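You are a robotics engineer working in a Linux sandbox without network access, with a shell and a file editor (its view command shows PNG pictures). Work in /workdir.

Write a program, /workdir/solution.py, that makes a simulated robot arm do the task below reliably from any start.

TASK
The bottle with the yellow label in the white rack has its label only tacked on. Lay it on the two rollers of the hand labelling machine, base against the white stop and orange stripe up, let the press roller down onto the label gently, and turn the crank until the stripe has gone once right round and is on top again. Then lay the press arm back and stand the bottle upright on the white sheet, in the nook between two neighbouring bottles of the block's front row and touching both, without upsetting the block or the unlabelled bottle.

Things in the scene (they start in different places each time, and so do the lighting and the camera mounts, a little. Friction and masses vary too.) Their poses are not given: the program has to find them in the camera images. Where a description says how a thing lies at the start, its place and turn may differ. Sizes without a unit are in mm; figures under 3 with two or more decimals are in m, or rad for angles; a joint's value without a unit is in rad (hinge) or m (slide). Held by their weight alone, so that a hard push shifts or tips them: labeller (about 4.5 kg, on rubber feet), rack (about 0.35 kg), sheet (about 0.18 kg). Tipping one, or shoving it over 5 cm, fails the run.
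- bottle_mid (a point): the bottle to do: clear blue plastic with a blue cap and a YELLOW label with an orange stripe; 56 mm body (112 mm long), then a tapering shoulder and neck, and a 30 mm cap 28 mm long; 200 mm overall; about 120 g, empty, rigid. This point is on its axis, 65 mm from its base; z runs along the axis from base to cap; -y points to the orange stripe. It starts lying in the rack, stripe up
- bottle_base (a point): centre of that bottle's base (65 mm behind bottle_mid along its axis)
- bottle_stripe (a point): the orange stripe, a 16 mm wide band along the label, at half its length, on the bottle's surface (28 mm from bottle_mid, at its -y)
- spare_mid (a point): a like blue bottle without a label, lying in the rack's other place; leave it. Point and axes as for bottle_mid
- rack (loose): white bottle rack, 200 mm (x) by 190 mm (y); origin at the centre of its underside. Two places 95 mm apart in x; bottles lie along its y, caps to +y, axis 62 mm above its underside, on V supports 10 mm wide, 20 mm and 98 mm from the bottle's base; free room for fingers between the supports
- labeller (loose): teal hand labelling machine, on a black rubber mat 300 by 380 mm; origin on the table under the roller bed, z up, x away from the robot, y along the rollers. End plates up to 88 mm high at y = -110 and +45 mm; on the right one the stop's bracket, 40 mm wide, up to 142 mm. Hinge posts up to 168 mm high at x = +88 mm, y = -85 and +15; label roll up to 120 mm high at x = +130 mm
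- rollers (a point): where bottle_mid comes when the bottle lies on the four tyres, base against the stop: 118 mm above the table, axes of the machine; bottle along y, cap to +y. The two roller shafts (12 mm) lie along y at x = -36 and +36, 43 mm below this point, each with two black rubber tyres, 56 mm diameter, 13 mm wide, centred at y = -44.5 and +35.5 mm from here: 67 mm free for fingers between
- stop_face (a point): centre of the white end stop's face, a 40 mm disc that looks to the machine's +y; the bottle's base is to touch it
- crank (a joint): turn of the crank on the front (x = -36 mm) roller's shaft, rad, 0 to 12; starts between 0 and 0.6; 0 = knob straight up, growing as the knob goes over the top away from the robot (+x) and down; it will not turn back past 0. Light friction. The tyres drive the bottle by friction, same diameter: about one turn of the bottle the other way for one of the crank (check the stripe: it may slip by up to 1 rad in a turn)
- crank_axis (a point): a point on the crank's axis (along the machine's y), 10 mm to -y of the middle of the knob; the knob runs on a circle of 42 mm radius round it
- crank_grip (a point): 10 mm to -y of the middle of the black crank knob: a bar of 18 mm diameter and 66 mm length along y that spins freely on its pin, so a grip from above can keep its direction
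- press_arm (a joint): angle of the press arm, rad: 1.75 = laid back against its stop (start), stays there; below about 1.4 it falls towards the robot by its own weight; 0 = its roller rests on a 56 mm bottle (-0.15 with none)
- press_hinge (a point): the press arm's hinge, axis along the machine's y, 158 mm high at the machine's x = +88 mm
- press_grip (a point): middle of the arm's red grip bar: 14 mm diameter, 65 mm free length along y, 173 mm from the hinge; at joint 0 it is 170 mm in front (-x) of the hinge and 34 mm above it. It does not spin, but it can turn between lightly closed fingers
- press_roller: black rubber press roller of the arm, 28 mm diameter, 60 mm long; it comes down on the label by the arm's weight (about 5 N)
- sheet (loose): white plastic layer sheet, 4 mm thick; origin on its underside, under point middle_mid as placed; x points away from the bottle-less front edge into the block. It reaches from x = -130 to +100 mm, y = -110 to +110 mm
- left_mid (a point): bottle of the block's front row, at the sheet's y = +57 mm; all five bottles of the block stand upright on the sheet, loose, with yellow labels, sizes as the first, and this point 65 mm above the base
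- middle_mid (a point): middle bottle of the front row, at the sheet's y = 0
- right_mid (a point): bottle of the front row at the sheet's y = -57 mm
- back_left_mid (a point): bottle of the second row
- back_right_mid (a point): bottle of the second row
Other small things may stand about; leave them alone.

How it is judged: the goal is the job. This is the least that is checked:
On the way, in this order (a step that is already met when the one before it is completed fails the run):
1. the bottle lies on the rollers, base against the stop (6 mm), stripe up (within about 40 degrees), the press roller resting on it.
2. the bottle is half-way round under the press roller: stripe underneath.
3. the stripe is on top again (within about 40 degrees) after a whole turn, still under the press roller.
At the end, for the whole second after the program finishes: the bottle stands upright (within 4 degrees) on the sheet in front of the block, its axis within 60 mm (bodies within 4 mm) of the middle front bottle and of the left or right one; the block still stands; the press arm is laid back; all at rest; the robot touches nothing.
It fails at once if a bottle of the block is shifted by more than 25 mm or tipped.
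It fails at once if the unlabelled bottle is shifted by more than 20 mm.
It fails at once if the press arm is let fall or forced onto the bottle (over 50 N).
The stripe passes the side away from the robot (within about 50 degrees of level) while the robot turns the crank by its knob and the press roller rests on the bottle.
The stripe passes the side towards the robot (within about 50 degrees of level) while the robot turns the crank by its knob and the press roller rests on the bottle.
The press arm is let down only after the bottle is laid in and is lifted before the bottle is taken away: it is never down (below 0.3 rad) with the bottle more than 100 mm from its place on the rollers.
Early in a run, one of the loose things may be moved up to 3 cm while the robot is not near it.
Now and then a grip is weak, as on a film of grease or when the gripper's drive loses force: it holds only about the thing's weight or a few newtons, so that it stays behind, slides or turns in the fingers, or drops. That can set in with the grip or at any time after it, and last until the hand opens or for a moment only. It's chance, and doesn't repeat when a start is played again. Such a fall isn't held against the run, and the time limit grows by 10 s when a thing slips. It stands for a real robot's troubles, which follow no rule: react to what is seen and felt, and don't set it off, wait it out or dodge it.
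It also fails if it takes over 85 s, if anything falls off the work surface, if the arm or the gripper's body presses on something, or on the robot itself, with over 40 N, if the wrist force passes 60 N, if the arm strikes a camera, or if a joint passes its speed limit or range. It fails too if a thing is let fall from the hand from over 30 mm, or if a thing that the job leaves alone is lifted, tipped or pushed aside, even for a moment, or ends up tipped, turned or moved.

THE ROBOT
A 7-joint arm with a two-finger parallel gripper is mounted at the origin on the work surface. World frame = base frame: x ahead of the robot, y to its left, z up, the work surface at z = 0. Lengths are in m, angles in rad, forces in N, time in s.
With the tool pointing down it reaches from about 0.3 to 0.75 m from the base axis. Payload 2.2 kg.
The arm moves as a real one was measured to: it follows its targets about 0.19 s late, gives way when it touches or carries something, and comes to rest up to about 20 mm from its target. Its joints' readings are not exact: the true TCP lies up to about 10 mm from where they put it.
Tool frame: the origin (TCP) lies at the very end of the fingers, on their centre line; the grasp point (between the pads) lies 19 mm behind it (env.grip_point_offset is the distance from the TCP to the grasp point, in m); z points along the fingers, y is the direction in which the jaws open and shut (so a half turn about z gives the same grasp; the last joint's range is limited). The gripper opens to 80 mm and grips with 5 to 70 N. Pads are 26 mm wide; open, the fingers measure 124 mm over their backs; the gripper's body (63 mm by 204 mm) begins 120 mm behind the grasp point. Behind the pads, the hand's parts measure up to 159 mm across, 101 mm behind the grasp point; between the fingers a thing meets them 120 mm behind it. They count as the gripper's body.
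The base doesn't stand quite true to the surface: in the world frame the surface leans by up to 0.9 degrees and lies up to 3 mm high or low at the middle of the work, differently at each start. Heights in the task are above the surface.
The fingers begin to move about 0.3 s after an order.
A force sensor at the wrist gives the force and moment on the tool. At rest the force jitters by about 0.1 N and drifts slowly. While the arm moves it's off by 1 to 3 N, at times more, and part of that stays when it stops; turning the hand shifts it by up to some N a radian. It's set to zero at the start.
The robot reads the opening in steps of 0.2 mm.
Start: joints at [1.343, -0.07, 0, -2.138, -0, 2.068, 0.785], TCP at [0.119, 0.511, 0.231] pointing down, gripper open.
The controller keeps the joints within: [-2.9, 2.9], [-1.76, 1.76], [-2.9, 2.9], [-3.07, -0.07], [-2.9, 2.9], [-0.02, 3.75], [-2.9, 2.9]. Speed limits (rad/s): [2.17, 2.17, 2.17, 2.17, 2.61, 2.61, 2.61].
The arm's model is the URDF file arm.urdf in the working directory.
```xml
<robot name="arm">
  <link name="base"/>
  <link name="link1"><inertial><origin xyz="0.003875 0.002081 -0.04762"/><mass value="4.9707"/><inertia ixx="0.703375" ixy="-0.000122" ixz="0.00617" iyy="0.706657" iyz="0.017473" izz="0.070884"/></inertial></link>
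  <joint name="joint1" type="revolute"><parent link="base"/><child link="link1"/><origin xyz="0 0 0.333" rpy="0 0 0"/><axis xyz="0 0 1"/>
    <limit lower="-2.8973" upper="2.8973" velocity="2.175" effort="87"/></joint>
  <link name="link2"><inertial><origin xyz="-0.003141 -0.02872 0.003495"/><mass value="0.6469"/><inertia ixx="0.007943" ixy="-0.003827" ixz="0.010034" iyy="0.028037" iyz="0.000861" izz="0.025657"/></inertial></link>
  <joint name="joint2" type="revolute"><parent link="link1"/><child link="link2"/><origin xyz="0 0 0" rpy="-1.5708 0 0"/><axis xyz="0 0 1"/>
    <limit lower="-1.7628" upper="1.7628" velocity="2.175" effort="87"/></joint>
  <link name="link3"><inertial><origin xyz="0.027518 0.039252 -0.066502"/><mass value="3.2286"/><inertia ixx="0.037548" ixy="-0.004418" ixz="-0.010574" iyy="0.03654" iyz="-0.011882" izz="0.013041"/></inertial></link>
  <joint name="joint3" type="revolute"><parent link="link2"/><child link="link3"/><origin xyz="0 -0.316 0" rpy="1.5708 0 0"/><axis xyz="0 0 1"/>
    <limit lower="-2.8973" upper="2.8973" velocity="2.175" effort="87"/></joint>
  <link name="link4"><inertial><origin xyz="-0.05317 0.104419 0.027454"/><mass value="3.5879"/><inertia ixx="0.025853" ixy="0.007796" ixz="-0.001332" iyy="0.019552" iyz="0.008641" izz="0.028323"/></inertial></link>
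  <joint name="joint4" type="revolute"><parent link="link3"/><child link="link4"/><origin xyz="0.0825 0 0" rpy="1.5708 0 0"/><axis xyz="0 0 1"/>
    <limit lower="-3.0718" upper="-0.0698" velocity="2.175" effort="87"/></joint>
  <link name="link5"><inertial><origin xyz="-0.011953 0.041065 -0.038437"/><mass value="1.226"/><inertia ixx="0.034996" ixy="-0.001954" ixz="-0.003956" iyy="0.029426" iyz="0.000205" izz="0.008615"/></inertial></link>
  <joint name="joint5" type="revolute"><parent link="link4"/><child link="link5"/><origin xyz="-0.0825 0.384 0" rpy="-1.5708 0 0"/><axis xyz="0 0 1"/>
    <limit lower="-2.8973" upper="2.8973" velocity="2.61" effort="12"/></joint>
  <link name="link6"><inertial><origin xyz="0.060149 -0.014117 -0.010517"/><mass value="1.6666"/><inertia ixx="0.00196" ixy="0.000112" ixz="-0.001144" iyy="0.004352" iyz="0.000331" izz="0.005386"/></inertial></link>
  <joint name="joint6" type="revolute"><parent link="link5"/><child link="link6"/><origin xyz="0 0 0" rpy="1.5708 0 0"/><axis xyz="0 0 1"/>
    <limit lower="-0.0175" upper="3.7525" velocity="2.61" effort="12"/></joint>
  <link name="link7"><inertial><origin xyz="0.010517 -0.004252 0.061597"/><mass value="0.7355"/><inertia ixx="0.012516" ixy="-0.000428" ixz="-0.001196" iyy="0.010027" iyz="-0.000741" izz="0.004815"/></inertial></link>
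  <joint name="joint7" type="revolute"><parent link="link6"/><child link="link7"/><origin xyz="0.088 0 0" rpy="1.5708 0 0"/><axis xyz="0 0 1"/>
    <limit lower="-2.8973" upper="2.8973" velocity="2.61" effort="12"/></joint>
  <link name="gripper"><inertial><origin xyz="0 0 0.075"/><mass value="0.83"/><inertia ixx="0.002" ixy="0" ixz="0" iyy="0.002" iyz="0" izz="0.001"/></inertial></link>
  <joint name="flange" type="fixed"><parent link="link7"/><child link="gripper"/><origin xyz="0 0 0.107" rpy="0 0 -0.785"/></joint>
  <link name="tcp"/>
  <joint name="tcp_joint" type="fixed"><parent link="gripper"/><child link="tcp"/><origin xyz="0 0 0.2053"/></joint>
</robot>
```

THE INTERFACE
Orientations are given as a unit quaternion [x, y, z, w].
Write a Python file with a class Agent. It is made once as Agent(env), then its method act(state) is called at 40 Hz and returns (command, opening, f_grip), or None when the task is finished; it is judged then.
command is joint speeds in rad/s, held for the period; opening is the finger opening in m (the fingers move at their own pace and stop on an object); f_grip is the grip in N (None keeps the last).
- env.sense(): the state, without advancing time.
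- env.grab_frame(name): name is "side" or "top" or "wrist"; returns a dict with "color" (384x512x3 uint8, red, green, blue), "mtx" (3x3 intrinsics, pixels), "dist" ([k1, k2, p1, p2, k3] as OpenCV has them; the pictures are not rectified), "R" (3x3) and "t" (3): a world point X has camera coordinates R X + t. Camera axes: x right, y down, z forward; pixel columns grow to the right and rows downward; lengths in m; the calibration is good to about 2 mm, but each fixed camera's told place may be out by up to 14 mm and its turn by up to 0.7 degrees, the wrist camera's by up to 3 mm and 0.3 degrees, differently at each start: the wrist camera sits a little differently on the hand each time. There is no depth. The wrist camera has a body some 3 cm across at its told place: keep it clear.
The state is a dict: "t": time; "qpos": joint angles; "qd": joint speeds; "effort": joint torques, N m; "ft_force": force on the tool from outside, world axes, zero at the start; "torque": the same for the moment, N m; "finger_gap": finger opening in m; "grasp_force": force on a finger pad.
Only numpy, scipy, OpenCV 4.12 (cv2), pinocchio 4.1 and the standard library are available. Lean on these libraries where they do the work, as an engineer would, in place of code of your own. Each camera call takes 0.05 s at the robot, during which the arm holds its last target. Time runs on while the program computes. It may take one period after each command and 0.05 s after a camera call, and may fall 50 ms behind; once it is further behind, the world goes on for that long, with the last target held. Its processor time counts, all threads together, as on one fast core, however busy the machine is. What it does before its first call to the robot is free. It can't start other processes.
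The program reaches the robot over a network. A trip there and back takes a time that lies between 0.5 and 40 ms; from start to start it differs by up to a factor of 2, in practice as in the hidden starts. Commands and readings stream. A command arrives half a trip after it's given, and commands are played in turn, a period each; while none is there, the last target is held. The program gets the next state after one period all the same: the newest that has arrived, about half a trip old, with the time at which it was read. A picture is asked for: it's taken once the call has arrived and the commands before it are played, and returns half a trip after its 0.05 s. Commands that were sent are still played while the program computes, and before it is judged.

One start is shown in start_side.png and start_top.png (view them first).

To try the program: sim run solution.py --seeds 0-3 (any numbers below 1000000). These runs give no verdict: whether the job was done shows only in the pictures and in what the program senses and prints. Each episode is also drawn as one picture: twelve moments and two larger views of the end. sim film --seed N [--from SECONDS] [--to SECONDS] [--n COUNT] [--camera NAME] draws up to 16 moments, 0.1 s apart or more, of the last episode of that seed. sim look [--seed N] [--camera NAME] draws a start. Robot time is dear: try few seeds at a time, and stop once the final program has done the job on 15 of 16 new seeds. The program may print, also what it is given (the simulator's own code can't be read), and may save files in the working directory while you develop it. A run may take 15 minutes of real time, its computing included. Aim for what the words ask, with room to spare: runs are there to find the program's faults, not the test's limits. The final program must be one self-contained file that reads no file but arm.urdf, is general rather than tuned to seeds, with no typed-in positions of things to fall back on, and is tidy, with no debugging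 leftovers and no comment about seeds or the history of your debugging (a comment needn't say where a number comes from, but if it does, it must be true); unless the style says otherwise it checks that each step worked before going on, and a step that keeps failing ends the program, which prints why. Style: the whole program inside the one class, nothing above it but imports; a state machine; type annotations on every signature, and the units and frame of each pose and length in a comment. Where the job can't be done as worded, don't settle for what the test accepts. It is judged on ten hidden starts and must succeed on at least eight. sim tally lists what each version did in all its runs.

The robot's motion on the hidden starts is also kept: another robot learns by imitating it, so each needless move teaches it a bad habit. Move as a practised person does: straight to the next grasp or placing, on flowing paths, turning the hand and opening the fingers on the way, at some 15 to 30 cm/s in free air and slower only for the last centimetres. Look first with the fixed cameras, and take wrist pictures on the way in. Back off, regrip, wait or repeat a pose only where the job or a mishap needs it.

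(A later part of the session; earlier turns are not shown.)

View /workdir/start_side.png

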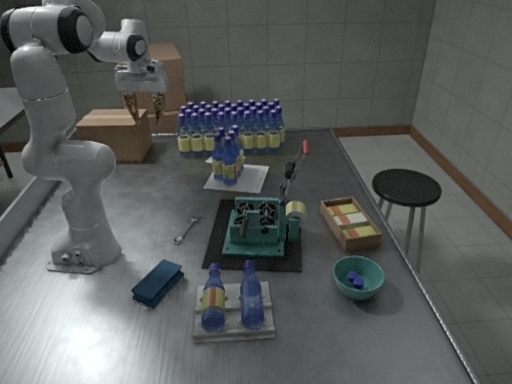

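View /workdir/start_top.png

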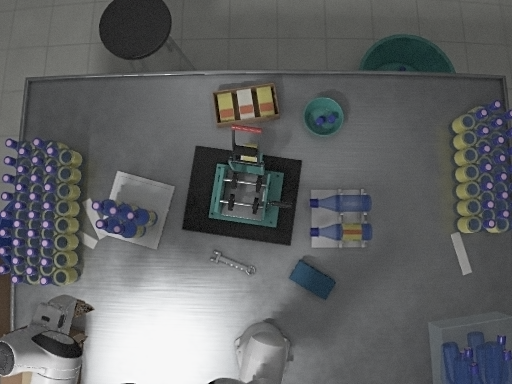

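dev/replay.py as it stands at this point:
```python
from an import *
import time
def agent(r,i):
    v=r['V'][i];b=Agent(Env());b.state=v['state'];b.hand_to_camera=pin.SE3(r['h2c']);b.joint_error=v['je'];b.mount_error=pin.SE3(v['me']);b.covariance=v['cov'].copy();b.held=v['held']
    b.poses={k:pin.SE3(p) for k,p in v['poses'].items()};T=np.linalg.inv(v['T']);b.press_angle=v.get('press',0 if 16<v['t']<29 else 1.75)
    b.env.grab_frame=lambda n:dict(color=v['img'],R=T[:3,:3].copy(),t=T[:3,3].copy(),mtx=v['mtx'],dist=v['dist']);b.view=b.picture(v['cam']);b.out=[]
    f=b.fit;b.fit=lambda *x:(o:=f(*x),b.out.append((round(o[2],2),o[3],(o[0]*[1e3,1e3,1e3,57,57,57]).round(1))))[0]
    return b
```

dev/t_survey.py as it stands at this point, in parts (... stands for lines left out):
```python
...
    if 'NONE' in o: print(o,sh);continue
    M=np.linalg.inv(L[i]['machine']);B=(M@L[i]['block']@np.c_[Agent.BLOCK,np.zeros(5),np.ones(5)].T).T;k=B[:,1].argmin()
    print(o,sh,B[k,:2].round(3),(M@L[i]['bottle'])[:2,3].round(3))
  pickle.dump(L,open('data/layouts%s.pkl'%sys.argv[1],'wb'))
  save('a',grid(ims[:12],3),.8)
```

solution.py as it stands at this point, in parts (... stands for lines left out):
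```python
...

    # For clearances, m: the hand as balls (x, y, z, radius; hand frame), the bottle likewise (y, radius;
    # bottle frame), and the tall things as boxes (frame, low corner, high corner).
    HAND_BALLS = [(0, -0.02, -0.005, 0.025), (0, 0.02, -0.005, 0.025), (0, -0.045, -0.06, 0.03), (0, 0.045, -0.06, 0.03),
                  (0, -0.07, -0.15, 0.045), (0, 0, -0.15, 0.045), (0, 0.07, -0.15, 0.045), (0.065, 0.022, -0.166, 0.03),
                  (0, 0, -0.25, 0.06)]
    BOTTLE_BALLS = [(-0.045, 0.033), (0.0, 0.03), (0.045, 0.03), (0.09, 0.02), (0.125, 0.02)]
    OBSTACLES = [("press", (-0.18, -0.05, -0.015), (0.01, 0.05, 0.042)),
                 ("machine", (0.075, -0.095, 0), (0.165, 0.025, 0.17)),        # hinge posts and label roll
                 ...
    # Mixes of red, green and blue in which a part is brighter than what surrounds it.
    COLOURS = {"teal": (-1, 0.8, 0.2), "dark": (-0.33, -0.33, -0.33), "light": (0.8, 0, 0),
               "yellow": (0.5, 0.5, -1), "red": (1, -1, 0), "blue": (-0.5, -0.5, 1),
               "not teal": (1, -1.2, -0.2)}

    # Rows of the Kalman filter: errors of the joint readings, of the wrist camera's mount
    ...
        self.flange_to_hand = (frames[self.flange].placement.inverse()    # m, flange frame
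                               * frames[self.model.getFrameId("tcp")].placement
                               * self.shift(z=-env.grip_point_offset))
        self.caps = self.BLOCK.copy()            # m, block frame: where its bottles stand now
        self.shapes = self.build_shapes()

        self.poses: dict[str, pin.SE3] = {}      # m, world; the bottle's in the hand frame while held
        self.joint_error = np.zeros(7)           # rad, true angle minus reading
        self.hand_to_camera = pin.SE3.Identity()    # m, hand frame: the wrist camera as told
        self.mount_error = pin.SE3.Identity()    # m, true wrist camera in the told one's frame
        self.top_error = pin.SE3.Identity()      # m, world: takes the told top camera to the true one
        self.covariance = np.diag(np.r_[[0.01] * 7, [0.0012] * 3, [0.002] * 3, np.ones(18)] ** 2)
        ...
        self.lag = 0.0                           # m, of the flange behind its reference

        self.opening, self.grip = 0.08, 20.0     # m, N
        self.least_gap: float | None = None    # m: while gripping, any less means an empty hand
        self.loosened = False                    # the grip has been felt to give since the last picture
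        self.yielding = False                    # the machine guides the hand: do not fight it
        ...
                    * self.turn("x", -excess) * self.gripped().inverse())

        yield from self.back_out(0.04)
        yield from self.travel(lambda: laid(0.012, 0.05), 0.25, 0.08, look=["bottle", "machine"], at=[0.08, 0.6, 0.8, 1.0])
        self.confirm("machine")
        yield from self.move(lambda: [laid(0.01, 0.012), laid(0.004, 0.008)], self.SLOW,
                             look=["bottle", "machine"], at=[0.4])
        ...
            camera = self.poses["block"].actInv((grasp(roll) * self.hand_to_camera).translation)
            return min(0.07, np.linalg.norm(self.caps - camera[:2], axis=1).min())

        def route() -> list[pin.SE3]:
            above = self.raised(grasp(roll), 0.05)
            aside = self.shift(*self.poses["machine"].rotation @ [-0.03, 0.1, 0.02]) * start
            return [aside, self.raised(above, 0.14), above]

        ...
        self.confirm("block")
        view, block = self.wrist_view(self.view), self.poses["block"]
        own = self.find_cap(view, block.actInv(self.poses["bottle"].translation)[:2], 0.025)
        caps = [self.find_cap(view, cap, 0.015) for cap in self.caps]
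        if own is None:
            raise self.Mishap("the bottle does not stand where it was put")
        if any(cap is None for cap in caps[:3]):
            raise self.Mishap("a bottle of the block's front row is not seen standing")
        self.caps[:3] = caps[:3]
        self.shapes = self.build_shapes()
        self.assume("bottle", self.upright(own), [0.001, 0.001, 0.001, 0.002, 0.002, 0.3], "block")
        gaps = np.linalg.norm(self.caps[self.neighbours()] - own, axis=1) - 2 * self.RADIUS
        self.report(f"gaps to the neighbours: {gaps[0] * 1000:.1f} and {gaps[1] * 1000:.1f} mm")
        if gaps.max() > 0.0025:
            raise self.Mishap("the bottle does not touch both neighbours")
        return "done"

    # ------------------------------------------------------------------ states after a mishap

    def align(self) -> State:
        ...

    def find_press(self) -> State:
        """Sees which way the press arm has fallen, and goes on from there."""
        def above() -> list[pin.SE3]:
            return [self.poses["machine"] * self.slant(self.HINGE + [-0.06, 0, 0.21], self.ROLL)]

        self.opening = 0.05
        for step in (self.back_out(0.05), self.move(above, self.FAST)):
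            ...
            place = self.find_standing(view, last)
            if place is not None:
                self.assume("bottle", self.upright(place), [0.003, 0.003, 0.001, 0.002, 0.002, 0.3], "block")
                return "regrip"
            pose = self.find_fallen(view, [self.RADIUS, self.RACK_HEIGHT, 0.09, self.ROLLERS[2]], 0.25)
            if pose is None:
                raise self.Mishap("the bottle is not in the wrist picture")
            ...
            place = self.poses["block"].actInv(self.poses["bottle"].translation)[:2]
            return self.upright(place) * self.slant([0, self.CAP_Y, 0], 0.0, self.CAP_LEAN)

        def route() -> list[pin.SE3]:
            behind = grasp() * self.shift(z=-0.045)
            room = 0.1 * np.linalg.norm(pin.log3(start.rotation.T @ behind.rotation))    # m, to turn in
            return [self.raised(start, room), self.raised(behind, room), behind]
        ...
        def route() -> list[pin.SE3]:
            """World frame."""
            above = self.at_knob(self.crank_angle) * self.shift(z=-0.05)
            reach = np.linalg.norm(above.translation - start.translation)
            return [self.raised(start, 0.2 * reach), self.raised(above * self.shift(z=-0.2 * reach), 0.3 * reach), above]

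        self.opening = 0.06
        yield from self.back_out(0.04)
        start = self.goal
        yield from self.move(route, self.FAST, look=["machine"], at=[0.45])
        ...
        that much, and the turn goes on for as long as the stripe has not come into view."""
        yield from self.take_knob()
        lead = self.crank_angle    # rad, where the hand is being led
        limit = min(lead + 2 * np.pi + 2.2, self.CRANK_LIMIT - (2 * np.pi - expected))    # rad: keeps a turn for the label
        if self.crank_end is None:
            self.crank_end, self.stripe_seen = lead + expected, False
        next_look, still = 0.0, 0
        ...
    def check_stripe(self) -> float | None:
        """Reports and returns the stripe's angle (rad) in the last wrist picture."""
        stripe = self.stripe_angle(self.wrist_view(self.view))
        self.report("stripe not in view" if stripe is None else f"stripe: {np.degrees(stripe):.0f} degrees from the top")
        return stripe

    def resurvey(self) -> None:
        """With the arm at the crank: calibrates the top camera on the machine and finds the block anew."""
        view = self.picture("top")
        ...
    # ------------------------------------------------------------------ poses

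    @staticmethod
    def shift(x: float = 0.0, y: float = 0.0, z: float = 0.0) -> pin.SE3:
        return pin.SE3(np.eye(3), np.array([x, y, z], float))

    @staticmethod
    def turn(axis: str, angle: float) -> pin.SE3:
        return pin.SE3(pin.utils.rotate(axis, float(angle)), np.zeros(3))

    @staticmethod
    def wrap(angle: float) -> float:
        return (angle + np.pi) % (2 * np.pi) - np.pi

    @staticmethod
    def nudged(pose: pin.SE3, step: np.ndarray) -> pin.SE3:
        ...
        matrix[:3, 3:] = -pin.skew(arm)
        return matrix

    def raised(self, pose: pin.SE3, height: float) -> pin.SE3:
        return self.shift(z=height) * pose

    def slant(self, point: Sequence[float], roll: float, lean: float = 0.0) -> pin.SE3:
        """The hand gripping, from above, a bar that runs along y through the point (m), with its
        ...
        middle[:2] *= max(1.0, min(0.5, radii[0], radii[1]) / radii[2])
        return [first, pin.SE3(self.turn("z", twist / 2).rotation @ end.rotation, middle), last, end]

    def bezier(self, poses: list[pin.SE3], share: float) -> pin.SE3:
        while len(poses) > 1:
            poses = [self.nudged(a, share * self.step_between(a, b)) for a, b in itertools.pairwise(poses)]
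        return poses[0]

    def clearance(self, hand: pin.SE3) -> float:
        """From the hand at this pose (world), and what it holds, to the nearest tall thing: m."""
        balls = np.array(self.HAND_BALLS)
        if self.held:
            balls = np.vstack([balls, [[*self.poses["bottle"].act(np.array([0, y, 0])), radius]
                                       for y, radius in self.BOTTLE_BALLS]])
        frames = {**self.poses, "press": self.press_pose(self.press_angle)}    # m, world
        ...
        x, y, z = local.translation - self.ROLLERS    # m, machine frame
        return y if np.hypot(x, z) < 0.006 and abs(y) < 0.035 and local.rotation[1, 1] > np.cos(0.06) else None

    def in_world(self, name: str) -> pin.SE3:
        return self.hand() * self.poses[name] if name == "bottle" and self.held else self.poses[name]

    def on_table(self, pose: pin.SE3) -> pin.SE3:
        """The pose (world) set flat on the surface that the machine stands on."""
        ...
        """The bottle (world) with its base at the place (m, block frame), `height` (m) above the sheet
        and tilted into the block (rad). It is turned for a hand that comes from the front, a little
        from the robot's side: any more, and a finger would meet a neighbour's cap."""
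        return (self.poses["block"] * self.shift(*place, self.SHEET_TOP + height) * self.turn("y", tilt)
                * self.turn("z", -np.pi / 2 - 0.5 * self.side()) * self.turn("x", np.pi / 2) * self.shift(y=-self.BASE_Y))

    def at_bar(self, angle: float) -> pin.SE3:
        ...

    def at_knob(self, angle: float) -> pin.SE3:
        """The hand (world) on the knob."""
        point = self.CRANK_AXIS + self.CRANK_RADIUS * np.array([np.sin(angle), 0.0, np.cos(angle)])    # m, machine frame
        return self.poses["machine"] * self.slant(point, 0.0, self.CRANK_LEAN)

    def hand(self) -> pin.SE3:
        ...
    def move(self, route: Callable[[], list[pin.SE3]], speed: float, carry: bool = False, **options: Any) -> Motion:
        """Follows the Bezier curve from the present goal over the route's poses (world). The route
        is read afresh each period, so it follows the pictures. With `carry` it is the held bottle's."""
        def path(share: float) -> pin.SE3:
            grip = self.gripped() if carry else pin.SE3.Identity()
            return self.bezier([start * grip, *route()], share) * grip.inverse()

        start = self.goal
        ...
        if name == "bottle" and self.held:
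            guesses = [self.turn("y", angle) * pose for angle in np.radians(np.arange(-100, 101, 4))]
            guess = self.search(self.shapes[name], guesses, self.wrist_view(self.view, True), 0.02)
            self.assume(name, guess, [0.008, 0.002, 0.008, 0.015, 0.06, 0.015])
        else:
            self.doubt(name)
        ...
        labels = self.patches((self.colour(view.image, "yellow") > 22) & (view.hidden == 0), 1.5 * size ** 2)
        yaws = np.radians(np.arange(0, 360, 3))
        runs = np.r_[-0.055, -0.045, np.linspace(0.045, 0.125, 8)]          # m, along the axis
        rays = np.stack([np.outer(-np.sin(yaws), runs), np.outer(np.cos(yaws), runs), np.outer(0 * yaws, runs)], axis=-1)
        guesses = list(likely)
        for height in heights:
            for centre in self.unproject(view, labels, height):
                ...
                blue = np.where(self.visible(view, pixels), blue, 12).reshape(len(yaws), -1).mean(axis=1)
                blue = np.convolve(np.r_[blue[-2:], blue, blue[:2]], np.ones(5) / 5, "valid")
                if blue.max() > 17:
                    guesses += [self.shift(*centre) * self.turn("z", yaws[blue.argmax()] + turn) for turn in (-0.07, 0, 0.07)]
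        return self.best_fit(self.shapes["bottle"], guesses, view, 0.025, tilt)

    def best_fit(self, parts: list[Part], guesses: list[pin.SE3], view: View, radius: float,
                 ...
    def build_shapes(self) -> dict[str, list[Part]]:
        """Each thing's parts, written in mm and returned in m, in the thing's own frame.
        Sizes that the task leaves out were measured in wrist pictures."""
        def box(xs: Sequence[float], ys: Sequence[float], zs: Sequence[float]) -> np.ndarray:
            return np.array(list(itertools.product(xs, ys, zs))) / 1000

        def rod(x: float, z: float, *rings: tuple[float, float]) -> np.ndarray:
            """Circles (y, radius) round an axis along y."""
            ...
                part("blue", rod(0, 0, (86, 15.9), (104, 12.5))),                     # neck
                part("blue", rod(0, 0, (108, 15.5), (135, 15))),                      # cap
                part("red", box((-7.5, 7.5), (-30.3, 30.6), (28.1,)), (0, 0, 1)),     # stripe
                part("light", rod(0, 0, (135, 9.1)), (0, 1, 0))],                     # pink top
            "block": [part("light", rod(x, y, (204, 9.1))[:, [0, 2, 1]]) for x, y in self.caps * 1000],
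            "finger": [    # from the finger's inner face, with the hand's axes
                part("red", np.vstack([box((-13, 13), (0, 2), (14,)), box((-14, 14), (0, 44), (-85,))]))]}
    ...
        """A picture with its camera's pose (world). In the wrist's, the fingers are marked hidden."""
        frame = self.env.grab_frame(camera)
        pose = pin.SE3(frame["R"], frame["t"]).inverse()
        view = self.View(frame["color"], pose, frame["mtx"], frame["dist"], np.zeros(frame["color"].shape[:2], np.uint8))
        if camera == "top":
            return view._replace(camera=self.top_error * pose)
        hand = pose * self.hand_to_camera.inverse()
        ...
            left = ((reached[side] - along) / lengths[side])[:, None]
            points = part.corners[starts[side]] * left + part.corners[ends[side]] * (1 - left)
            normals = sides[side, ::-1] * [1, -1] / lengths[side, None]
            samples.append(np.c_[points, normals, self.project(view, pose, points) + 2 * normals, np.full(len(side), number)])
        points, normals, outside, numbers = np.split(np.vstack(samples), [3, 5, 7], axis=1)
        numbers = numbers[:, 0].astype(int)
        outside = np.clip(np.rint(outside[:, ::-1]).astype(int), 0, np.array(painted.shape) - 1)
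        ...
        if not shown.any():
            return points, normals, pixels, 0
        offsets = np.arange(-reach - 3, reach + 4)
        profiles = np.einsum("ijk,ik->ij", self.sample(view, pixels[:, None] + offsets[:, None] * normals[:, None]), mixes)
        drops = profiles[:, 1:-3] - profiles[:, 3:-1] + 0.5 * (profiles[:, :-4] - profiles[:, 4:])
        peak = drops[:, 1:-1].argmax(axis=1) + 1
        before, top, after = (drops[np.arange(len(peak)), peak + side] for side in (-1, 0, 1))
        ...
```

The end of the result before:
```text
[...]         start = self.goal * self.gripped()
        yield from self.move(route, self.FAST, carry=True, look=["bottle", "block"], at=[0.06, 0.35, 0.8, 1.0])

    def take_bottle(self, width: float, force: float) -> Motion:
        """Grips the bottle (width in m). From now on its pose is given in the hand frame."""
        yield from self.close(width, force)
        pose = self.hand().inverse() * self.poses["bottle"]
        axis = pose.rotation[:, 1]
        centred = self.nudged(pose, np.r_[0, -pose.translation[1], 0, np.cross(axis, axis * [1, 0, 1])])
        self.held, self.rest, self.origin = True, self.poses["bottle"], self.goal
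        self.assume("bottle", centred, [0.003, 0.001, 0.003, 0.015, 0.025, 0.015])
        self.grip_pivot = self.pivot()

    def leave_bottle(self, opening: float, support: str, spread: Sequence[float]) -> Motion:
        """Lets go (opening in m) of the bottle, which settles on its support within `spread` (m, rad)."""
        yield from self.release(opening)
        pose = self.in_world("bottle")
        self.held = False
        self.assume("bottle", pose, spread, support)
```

```bash
cd /workdir/dev; python3 -c "
from replay import *
r=R(9);i=len(r['V'])-1;b=agent(r,i);v=b.wrist_view(b.view);pl=b.poses['block'].actInv(b.poses['bottle'].translation)[:2];print(pl,b.nook(),r['V'][i]['t'])
print(b.find_cap(v,pl,.025),b.out);g=b.search(b.shapes['bottle'][-1:],[b.upright(pl)],v,.025);print(b.poses['block'].actInv(g.translation))
im=v.image.copy();im[v.hidden>0]//=2
for P,c in ((b.upright(pl),(255,0,0)),(g,(0,255,0))): cv2.polylines(im,[b.project(v,P,b.shapes['bottle'][-1].corners).astype(np.int32)],True,c)
save('a',im,2);fits(r,53,60)
"
```

View /workdir/pics/a.png

```text
[-0.0468  0.0289] [-0.0482  0.0285] 53.7083
None [(0.7, 14, array([ 0.2, -1.7, -0. ,  0. , -0. ,  0. ]))]
[-0.0477  0.0272  0.069 ]
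50 53.71 s36 block    sh 0.99 n  81 [ 0.  -0.3 -0.2] [0. 0. 0.] chi 1 sd [0.8 1.  0.5 0.2 0.2 0.2]
50 53.71 s36 part     sh 0.75 n  15 [ 0.2 -1.6 -0. ] [ 0. -0.  0.] chi 0 sd [0.4 0.4 0.1 0.  0.  0. ]
50 53.71 s36 part     sh 1.00 n  19 [ 0.1 -0.5 -0. ] [-0. -0.  0.] chi 0 sd [0.4 0.4 0.1 0.  0.  0. ]
50 53.71 s36 part     sh 1.00 n  17 [ 1.1 -1.6 -0. ] [0. 0. 0.] chi 0 sd [0.6 0.6 0.1 0.  0.  0. ]
50 53.71 s36 part     sh 1.00 n  16 [ 0.2 -0.4 -0. ] [-0.  0.  0.] chi 0 sd [0.5 0.5 0.1 0.  0.  0. ]
50 53.71 s36 part     sh 1.00 n  16 [-0.  -0.4 -0. ] [-0. -0.  0.] chi 0 sd [0.5 0.5 0.1 0.  0.  0. ]
50 53.71 s36 part     sh 1.00 n  14 [ 1.5  0.2 -0. ] [-0.  0.  0.] chi 0 sd [0.6 0.6 0.1 0.  0.  0. ]
```

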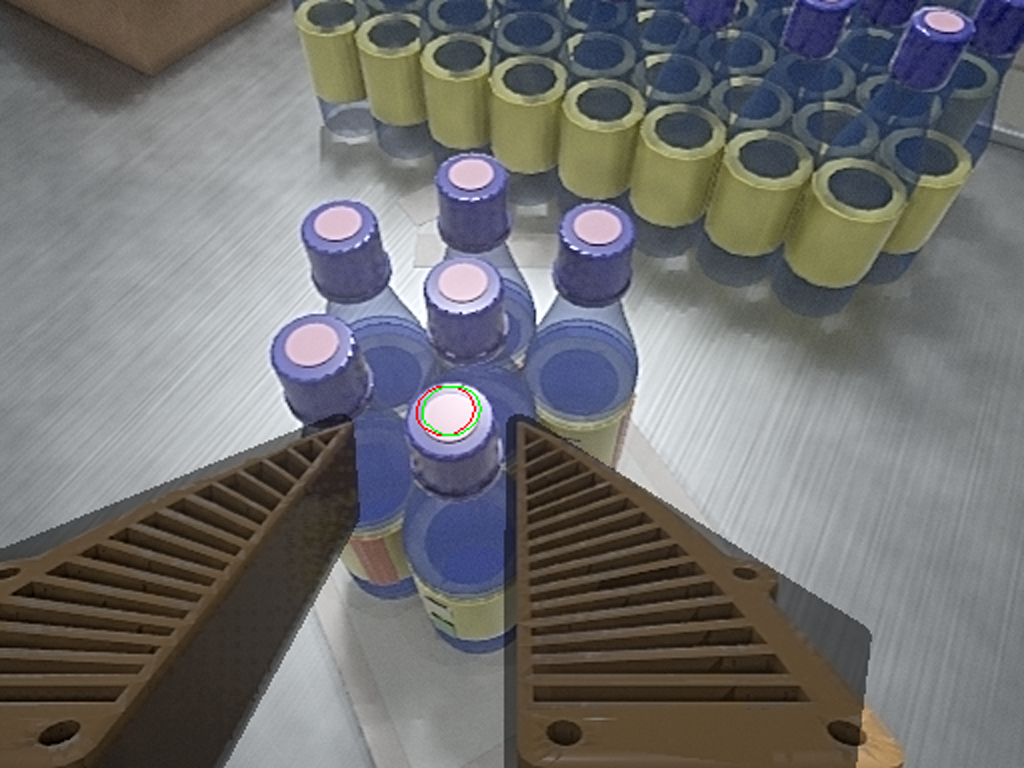

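```bash
cd /workdir/dev; python3 -c "
from replay import *
RS={s:R(s) for s in (1,2,3,4,5,6,9)}
for mix in ((.8,0,0),(1,0,-.4),(1.1,0,-.7),(1.2,0,-1.),(1.2,-.4,-.4)):
  o=[]
  for s,r in RS.items():
    b=agent(r,len(r['V'])-1);b.COLOURS=dict(b.COLOURS,light=mix);v=b.wrist_view(b.view);P=[b.find_cap(v,c,.02) for c in (b.nook(),*b.caps[:3])]
    o.append((min(x[0] for x in b.out),None if any(p is None for p in P) else (np.linalg.norm(np.array(P[1:3])-P[0],axis=1)*1e3).round(1).tolist()))
  print(mix,o)
"
```

```text
(0.8, 0, 0) [(0.83, [56.7, 56.8]), (1.0, [56.4, 56.7]), (1.0, [56.6, 56.6]), (1.0, [56.6, 56.8]), (1.0, [56.4, 56.2]), (1.0, [56.4, 57.2]), (0.4, None)]
(1, 0, -0.4) [(0.94, [56.7, 56.7]), (1.0, [56.4, 56.6]), (1.0, [56.6, 56.5]), (1.0, [56.5, 56.8]), (1.0, [56.4, 56.2]), (1.0, [56.4, 57.2]), (0.4, None)]
(1.1, 0, -0.7) [(1.0, [56.7, 56.7]), (1.0, [56.4, 56.6]), (1.0, [56.6, 56.5]), (1.0, [56.5, 56.8]), (1.0, [56.4, 56.2]), (1.0, [56.4, 57.2]), (0.4, None)]
(1.2, 0, -1.0) [(1.0, [56.7, 56.6]), (1.0, [56.4, 56.6]), (1.0, [56.5, 56.5]), (1.0, [56.5, 56.7]), (1.0, [56.3, 56.1]), (1.0, [56.3, 57.1]), (1.0, [56.3, 56.4])]
(1.2, -0.4, -0.4) [(1.0, [56.7, 56.7]), (1.0, [56.4, 56.6]), (1.0, [56.6, 56.5]), (1.0, [56.5, 56.8]), (1.0, [56.4, 56.2]), (1.0, [56.4, 57.2]), (0.4, None)]
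```

```bash
cd /workdir && python3 - <<'P'
s=open('solution.py').read()
def rep(a,b,n=1):
    global s
    assert s.count(a)==n,(a,s.count(a));s=s.replace(a,b)
def between(a,b,new):
    global s
    i=s.index(a);j=s.index(b,i);s=s[:i]+new+s[j:]
rep('''               "not teal": (1, -1.2, -0.2)}''','''               "pink": (1.2, 0, -1), "not teal": (1, -1.2, -0.2)}''')
rep('''part("light", rod(0, 0, (135, 9.1)), (0, 1, 0))],                     # pink top''','''part("pink", rod(0, 0, (135, 9.1)), (0, 1, 0))],                      # the cap's top''')
rep('''"block": [part("light", rod(x''','''"block": [part("pink", rod(x''')
between('''        if own is None:
            raise self.Mishap("the bottle does not stand where''','    # ------------------------------------------------------------------ states after','''        if own is None:
            raise self.Mishap("the bottle is not seen standing where it was put")
        if any(cap is None for cap in caps):
            raise self.Mishap("a bottle of the block's front row is not seen standing")
        self.caps[:3] = caps
        self.shapes = self.build_shapes()
        self.assume("bottle", self.upright(own), [0.001, 0.001, 0.001, 0.002, 0.002, 0.3], "block")
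        if not self.touches_both(own):
            raise self.Mishap("the bottle does not touch both neighbours")
        return "done"

''')
rep("caps = [self.find_cap(view, cap, 0.015) for cap in self.caps]","caps = [self.find_cap(view, cap, 0.015) for cap in self.caps[:3]]")
rep('''    def resurvey(self''','''    def touches_both(self, place: np.ndarray) -> bool:
        """Reports and judges the gaps between a bottle standing here (m, block frame) and the nook's two."""
        gaps = np.linalg.norm(self.caps[self.neighbours()] - place, axis=1) - 2 * self.RADIUS    # m
        self.report(f"gaps to the neighbours: {gaps[0] * 1000:.1f} and {gaps[1] * 1000:.1f} mm")
        return bool(gaps.max() < 0.002)

    def resurvey(self''')
rep('''                return "regrip"
''','''                return "done" if self.labelled and self.seen["block"] and self.touches_both(place) else "regrip"
''')
# tidy long lines and alignment
rep("        self.least_gap: float | None = None    # m:","        self.least_gap: float | None = None      # m:")
rep('''        self.hand_to_camera = pin.SE3.Identity()    # m, hand frame: the wrist camera as told
''','')
rep('''        self.caps = self.BLOCK.copy()  ''','''        self.hand_to_camera = pin.SE3.Identity()    # m, hand frame: the wrist camera as told
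        self.caps = self.BLOCK.copy()  ''')
between('    HAND_BALLS','    BOTTLE_BALLS','''    HAND_BALLS = [(0, -0.02, -0.005, 0.025), (0, 0.02, -0.005, 0.025),                      # fingertips
                  (0, -0.045, -0.06, 0.03), (0, 0.045, -0.06, 0.03),                        # fingers
                  (0, -0.07, -0.15, 0.045), (0, 0, -0.15, 0.045), (0, 0.07, -0.15, 0.045),  # body
                  (0.065, 0.022, -0.166, 0.03), (0, 0, -0.25, 0.06)]                        # camera, wrist
''')
rep('''0.25, 0.08, look=["bottle", "machine"], at=''','''0.25, 0.08,
                               look=["bottle", "machine"], at=''')
rep('''            return [self.raised(start, 0.2 * reach), self.raised(above * self.shift(z=-0.2 * reach), 0.3 * reach), above]''',
'''            behind = above * self.shift(z=-0.2 * reach)
            return [self.raised(start, 0.2 * reach), self.raised(behind, 0.3 * reach), above]''')
rep('''            reach = np.linalg.norm(above.translation - start.translation)
''','''            reach = np.linalg.norm(above.translation - start.translation)    # m
''')
rep('''        limit = min(lead + 2 * np.pi + 2.2, self.CRANK_LIMIT - (2 * np.pi - expected))    # rad: keeps a turn for the label
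''','''        spare = 2 * np.pi - expected    # rad of the crank's range that the label's turn will still need
        limit = min(lead + 2 * np.pi + 2.2, self.CRANK_LIMIT - spare)    # rad
''')
rep('''self.report("stripe not in view" if stripe is None else f"stripe: {np.degrees(stripe):.0f} degrees from the top")''',
'''self.report("stripe not in view" if stripe is None else f"stripe: {stripe:.2f} rad from the top")''')
rep('''        return (self.poses["block"] * self.shift(*place, self.SHEET_TOP + height) * self.turn("y", tilt)
                * self.turn("z", -np.pi / 2 - 0.5 * self.side()) * self.turn("x", np.pi / 2) * self.shift(y=-self.BASE_Y))''',
'''        base = self.poses["block"] * self.shift(*place, self.SHEET_TOP + height) * self.turn("y", tilt)
        heading = self.turn("z", -np.pi / 2 - 0.5 * self.side())
        return base * heading * self.turn("x", np.pi / 2) * self.shift(y=-self.BASE_Y)''')
rep('''        point = self.CRANK_AXIS + self.CRANK_RADIUS * np.array([np.sin(angle), 0.0, np.cos(angle)])    # m, machine frame
''','''        point = self.CRANK_AXIS + self.turn("y", angle).rotation @ [0, 0, self.CRANK_RADIUS]    # m, machine frame
''')
rep('''        rays = np.stack([np.outer(-np.sin(yaws), runs), np.outer(np.cos(yaws), runs), np.outer(0 * yaws, runs)], axis=-1)
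''','''        rays = np.c_[-np.sin(yaws), np.cos(yaws), 0 * yaws][:, None] * runs[:, None]    # m, world
''')
rep('''                    guesses += [self.shift(*centre) * self.turn("z", yaws[blue.argmax()] + turn) for turn in (-0.07, 0, 0.07)]
''','''                    yaw = yaws[blue.argmax()]
                    guesses += [self.shift(*centre) * self.turn("z", yaw + turn) for turn in (-0.07, 0, 0.07)]
''')
rep('''        view = self.View(frame["color"], pose, frame["mtx"], frame["dist"], np.zeros(frame["color"].shape[:2], np.uint8))
''','''        hidden = np.zeros(frame["color"].shape[:2], np.uint8)
        view = self.View(frame["color"], pose, frame["mtx"], frame["dist"], hidden)
''')
rep('''            samples.append(np.c_[points, normals, self.project(view, pose, points) + 2 * normals, np.full(len(side), number)])
''','''            outside = self.project(view, pose, points) + 2 * normals    # px
            samples.append(np.c_[points, normals, outside, np.full(len(side), number)])
''')
rep('''        profiles = np.einsum("ijk,ik->ij", self.sample(view, pixels[:, None] + offsets[:, None] * normals[:, None]), mixes)
''','''        colours = self.sample(view, pixels[:, None] + offsets[:, None] * normals[:, None])
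        profiles = np.einsum("ijk,ik->ij", colours, mixes)
''')
rep('''        def route() -> list[pin.SE3]:
            above = self.raised(grasp(roll), 0.05)''','''        def route() -> list[pin.SE3]:
            """World frame: sideways off the press arm, then down."""
            above = self.raised(grasp(roll), 0.05)''')
rep('''        def route() -> list[pin.SE3]:
            behind = grasp()''','''        def route() -> list[pin.SE3]:
            """World frame."""
            behind = grasp()''')
rep('''        def route() -> list[pin.SE3]:
            half =''','''        def route() -> list[pin.SE3]:
            """The bottle's, world frame."""
            half =''')
rep('''        def above() -> list[pin.SE3]:
''','''        def above() -> list[pin.SE3]:
            """World frame."""
''')
rep('''        def path(share: float) -> pin.SE3:
''','''        def path(share: float) -> pin.SE3:
            """The hand, world frame."""
''')
rep('''    def shift(x: float = 0.0, y: float = 0.0, z: float = 0.0) -> pin.SE3:
''','''    def shift(x: float = 0.0, y: float = 0.0, z: float = 0.0) -> pin.SE3:
        """A translation (m) in the frame of the pose that it multiplies."""
''')
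rep('''    def turn(axis: str, angle: float) -> pin.SE3:
''','''    def turn(axis: str, angle: float) -> pin.SE3:
        """A rotation (rad), likewise."""
''')
rep('''    def wrap(angle: float) -> float:
''','''    def wrap(angle: float) -> float:
        """The angle (rad) within half a turn of 0."""
''')
rep('''    def raised(self, pose: pin.SE3, height: float) -> pin.SE3:
''','''    def raised(self, pose: pin.SE3, height: float) -> pin.SE3:
        """The pose (world) this much (m) higher."""
''')
rep('''    def bezier(self, poses: list[pin.SE3], share: float) -> pin.SE3:
''','''    def bezier(self, poses: list[pin.SE3], share: float) -> pin.SE3:
        """The pose (world) at this share of the curve over the control poses (world)."""
''')
rep('''    def in_world(self, name: str) -> pin.SE3:
''','''    def in_world(self, name: str) -> pin.SE3:
        """A thing's pose: m, world, even while it is held."""
''')
rep('''            self.assume(name, guess, [0.008''','''            self.assume(name, guess, [0.008''')
rep('''        def box(xs: Sequence[float], ys: Sequence[float], zs: Sequence[float]) -> np.ndarray:
''','''        def box(xs: Sequence[float], ys: Sequence[float], zs: Sequence[float]) -> np.ndarray:
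            """The corners of a box along the axes."""
''')
rep("        self.opening = 0.06\n        yield from self.back_out(0.04)","        self.opening = 0.06\n        yield from self.back_out(0.04)")
open('solution.py','w').write(s)
P
awk 'length>120{print FNR": "length}' solution.py; python3 dev/t_survey.py 0 24 | grep -o '\[[01]\.[0-9]*, [^]]*\]\|NONE' | tr '\n' ' '; python3 - <<'P'
import pickle,numpy as np
a,b=[pickle.load(open('data/layouts%s.pkl'%k,'rb')) for k in ('0','_keep')]
print(max(abs(a[i][n]-b[i][n]).max() for i in range(24) for n in a[i]))
P
cd dev; python3 -c "
from replay import *
for s in (1,2,3,4,5,9):
  r=R(s);o=[];k=[]
  for i,v in enumerate(r['V']):
    if v['held'] and v['state']['finger_gap']<.04 and v['t']>30:
      b=agent(r,i);p=b.pivot();b.look(['bottle']);o.append(b.out[0][0]);b.out.clear();b.look(['block']) if v['t']>r['V'][-1]['t']-3.6 else 0;k+=[x[0] for x in b.out]
  print(s,o,k)
"; cd ..; python3 dev/fake.py dyn 21 1 | tail -3
```

```text
[0.9, 1.0, 0.8] [0.89, 1.0, 0.77] [0.89, 0.94, 0.78] [0.91, 1.0, 0.81] [0.91, 0.98, 0.85] [0.9, 1.0, 0.79] [0.89, 1.0, 0.86] [0.91, 1.0, 0.71] [0.91, 1.0, 0.79] [0.89, 1.0, 0.79] [0.88, 1.0, 0.73] [0.89, 1.0, 0.76] [0.9, 1.0, 0.82] [0.9, 0.98, 0.85] [0.93, 1.0, 0.81] [0.91, 1.0, 0.8] [0.9, 1.0, 0.82] [0.87, 1.0, 0.77] [0.92, 1.0, 0.79] [0.89, 1.0, 0.81] [0.89, 1.0, 0.74] [0.95, 1.0, 0.86] [0.93, 1.0, 0.78] [0.89, 1.0, 0.85] 0.014042718565517337
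1 [0.55, 0.51, 0.59, 0.59, 0.6, 0.46, 0.48] [1.0, 1.0, 1.0, 1.0]
2 [0.66, 0.67, 0.66, 0.65, 0.59, 0.6, 0.61] [1.0, 1.0, 1.0, 1.0]
3 [0.64, 0.6, 0.65, 0.58, 0.58, 0.6, 0.62] [1.0, 1.0, 1.0, 1.0]
4 [0.62, 0.62, 0.62, 0.64, 0.63, 0.62, 0.62] [1.0, 1.0, 1.0, 1.0]
5 [0.68, 0.64, 0.66, 0.66, 0.58, 0.58, 0.57] [0.96, 1.0, 1.0, 1.0]
9 [0.59, 0.42, 0.61, 0.7, 0.6, 0.59, 0.59] [0.92, 0.94, 1.0, 1.0]
 38.2 s  gaps to the neighbours: 0.0 and 0.0 mm
 38.2 s  done
```

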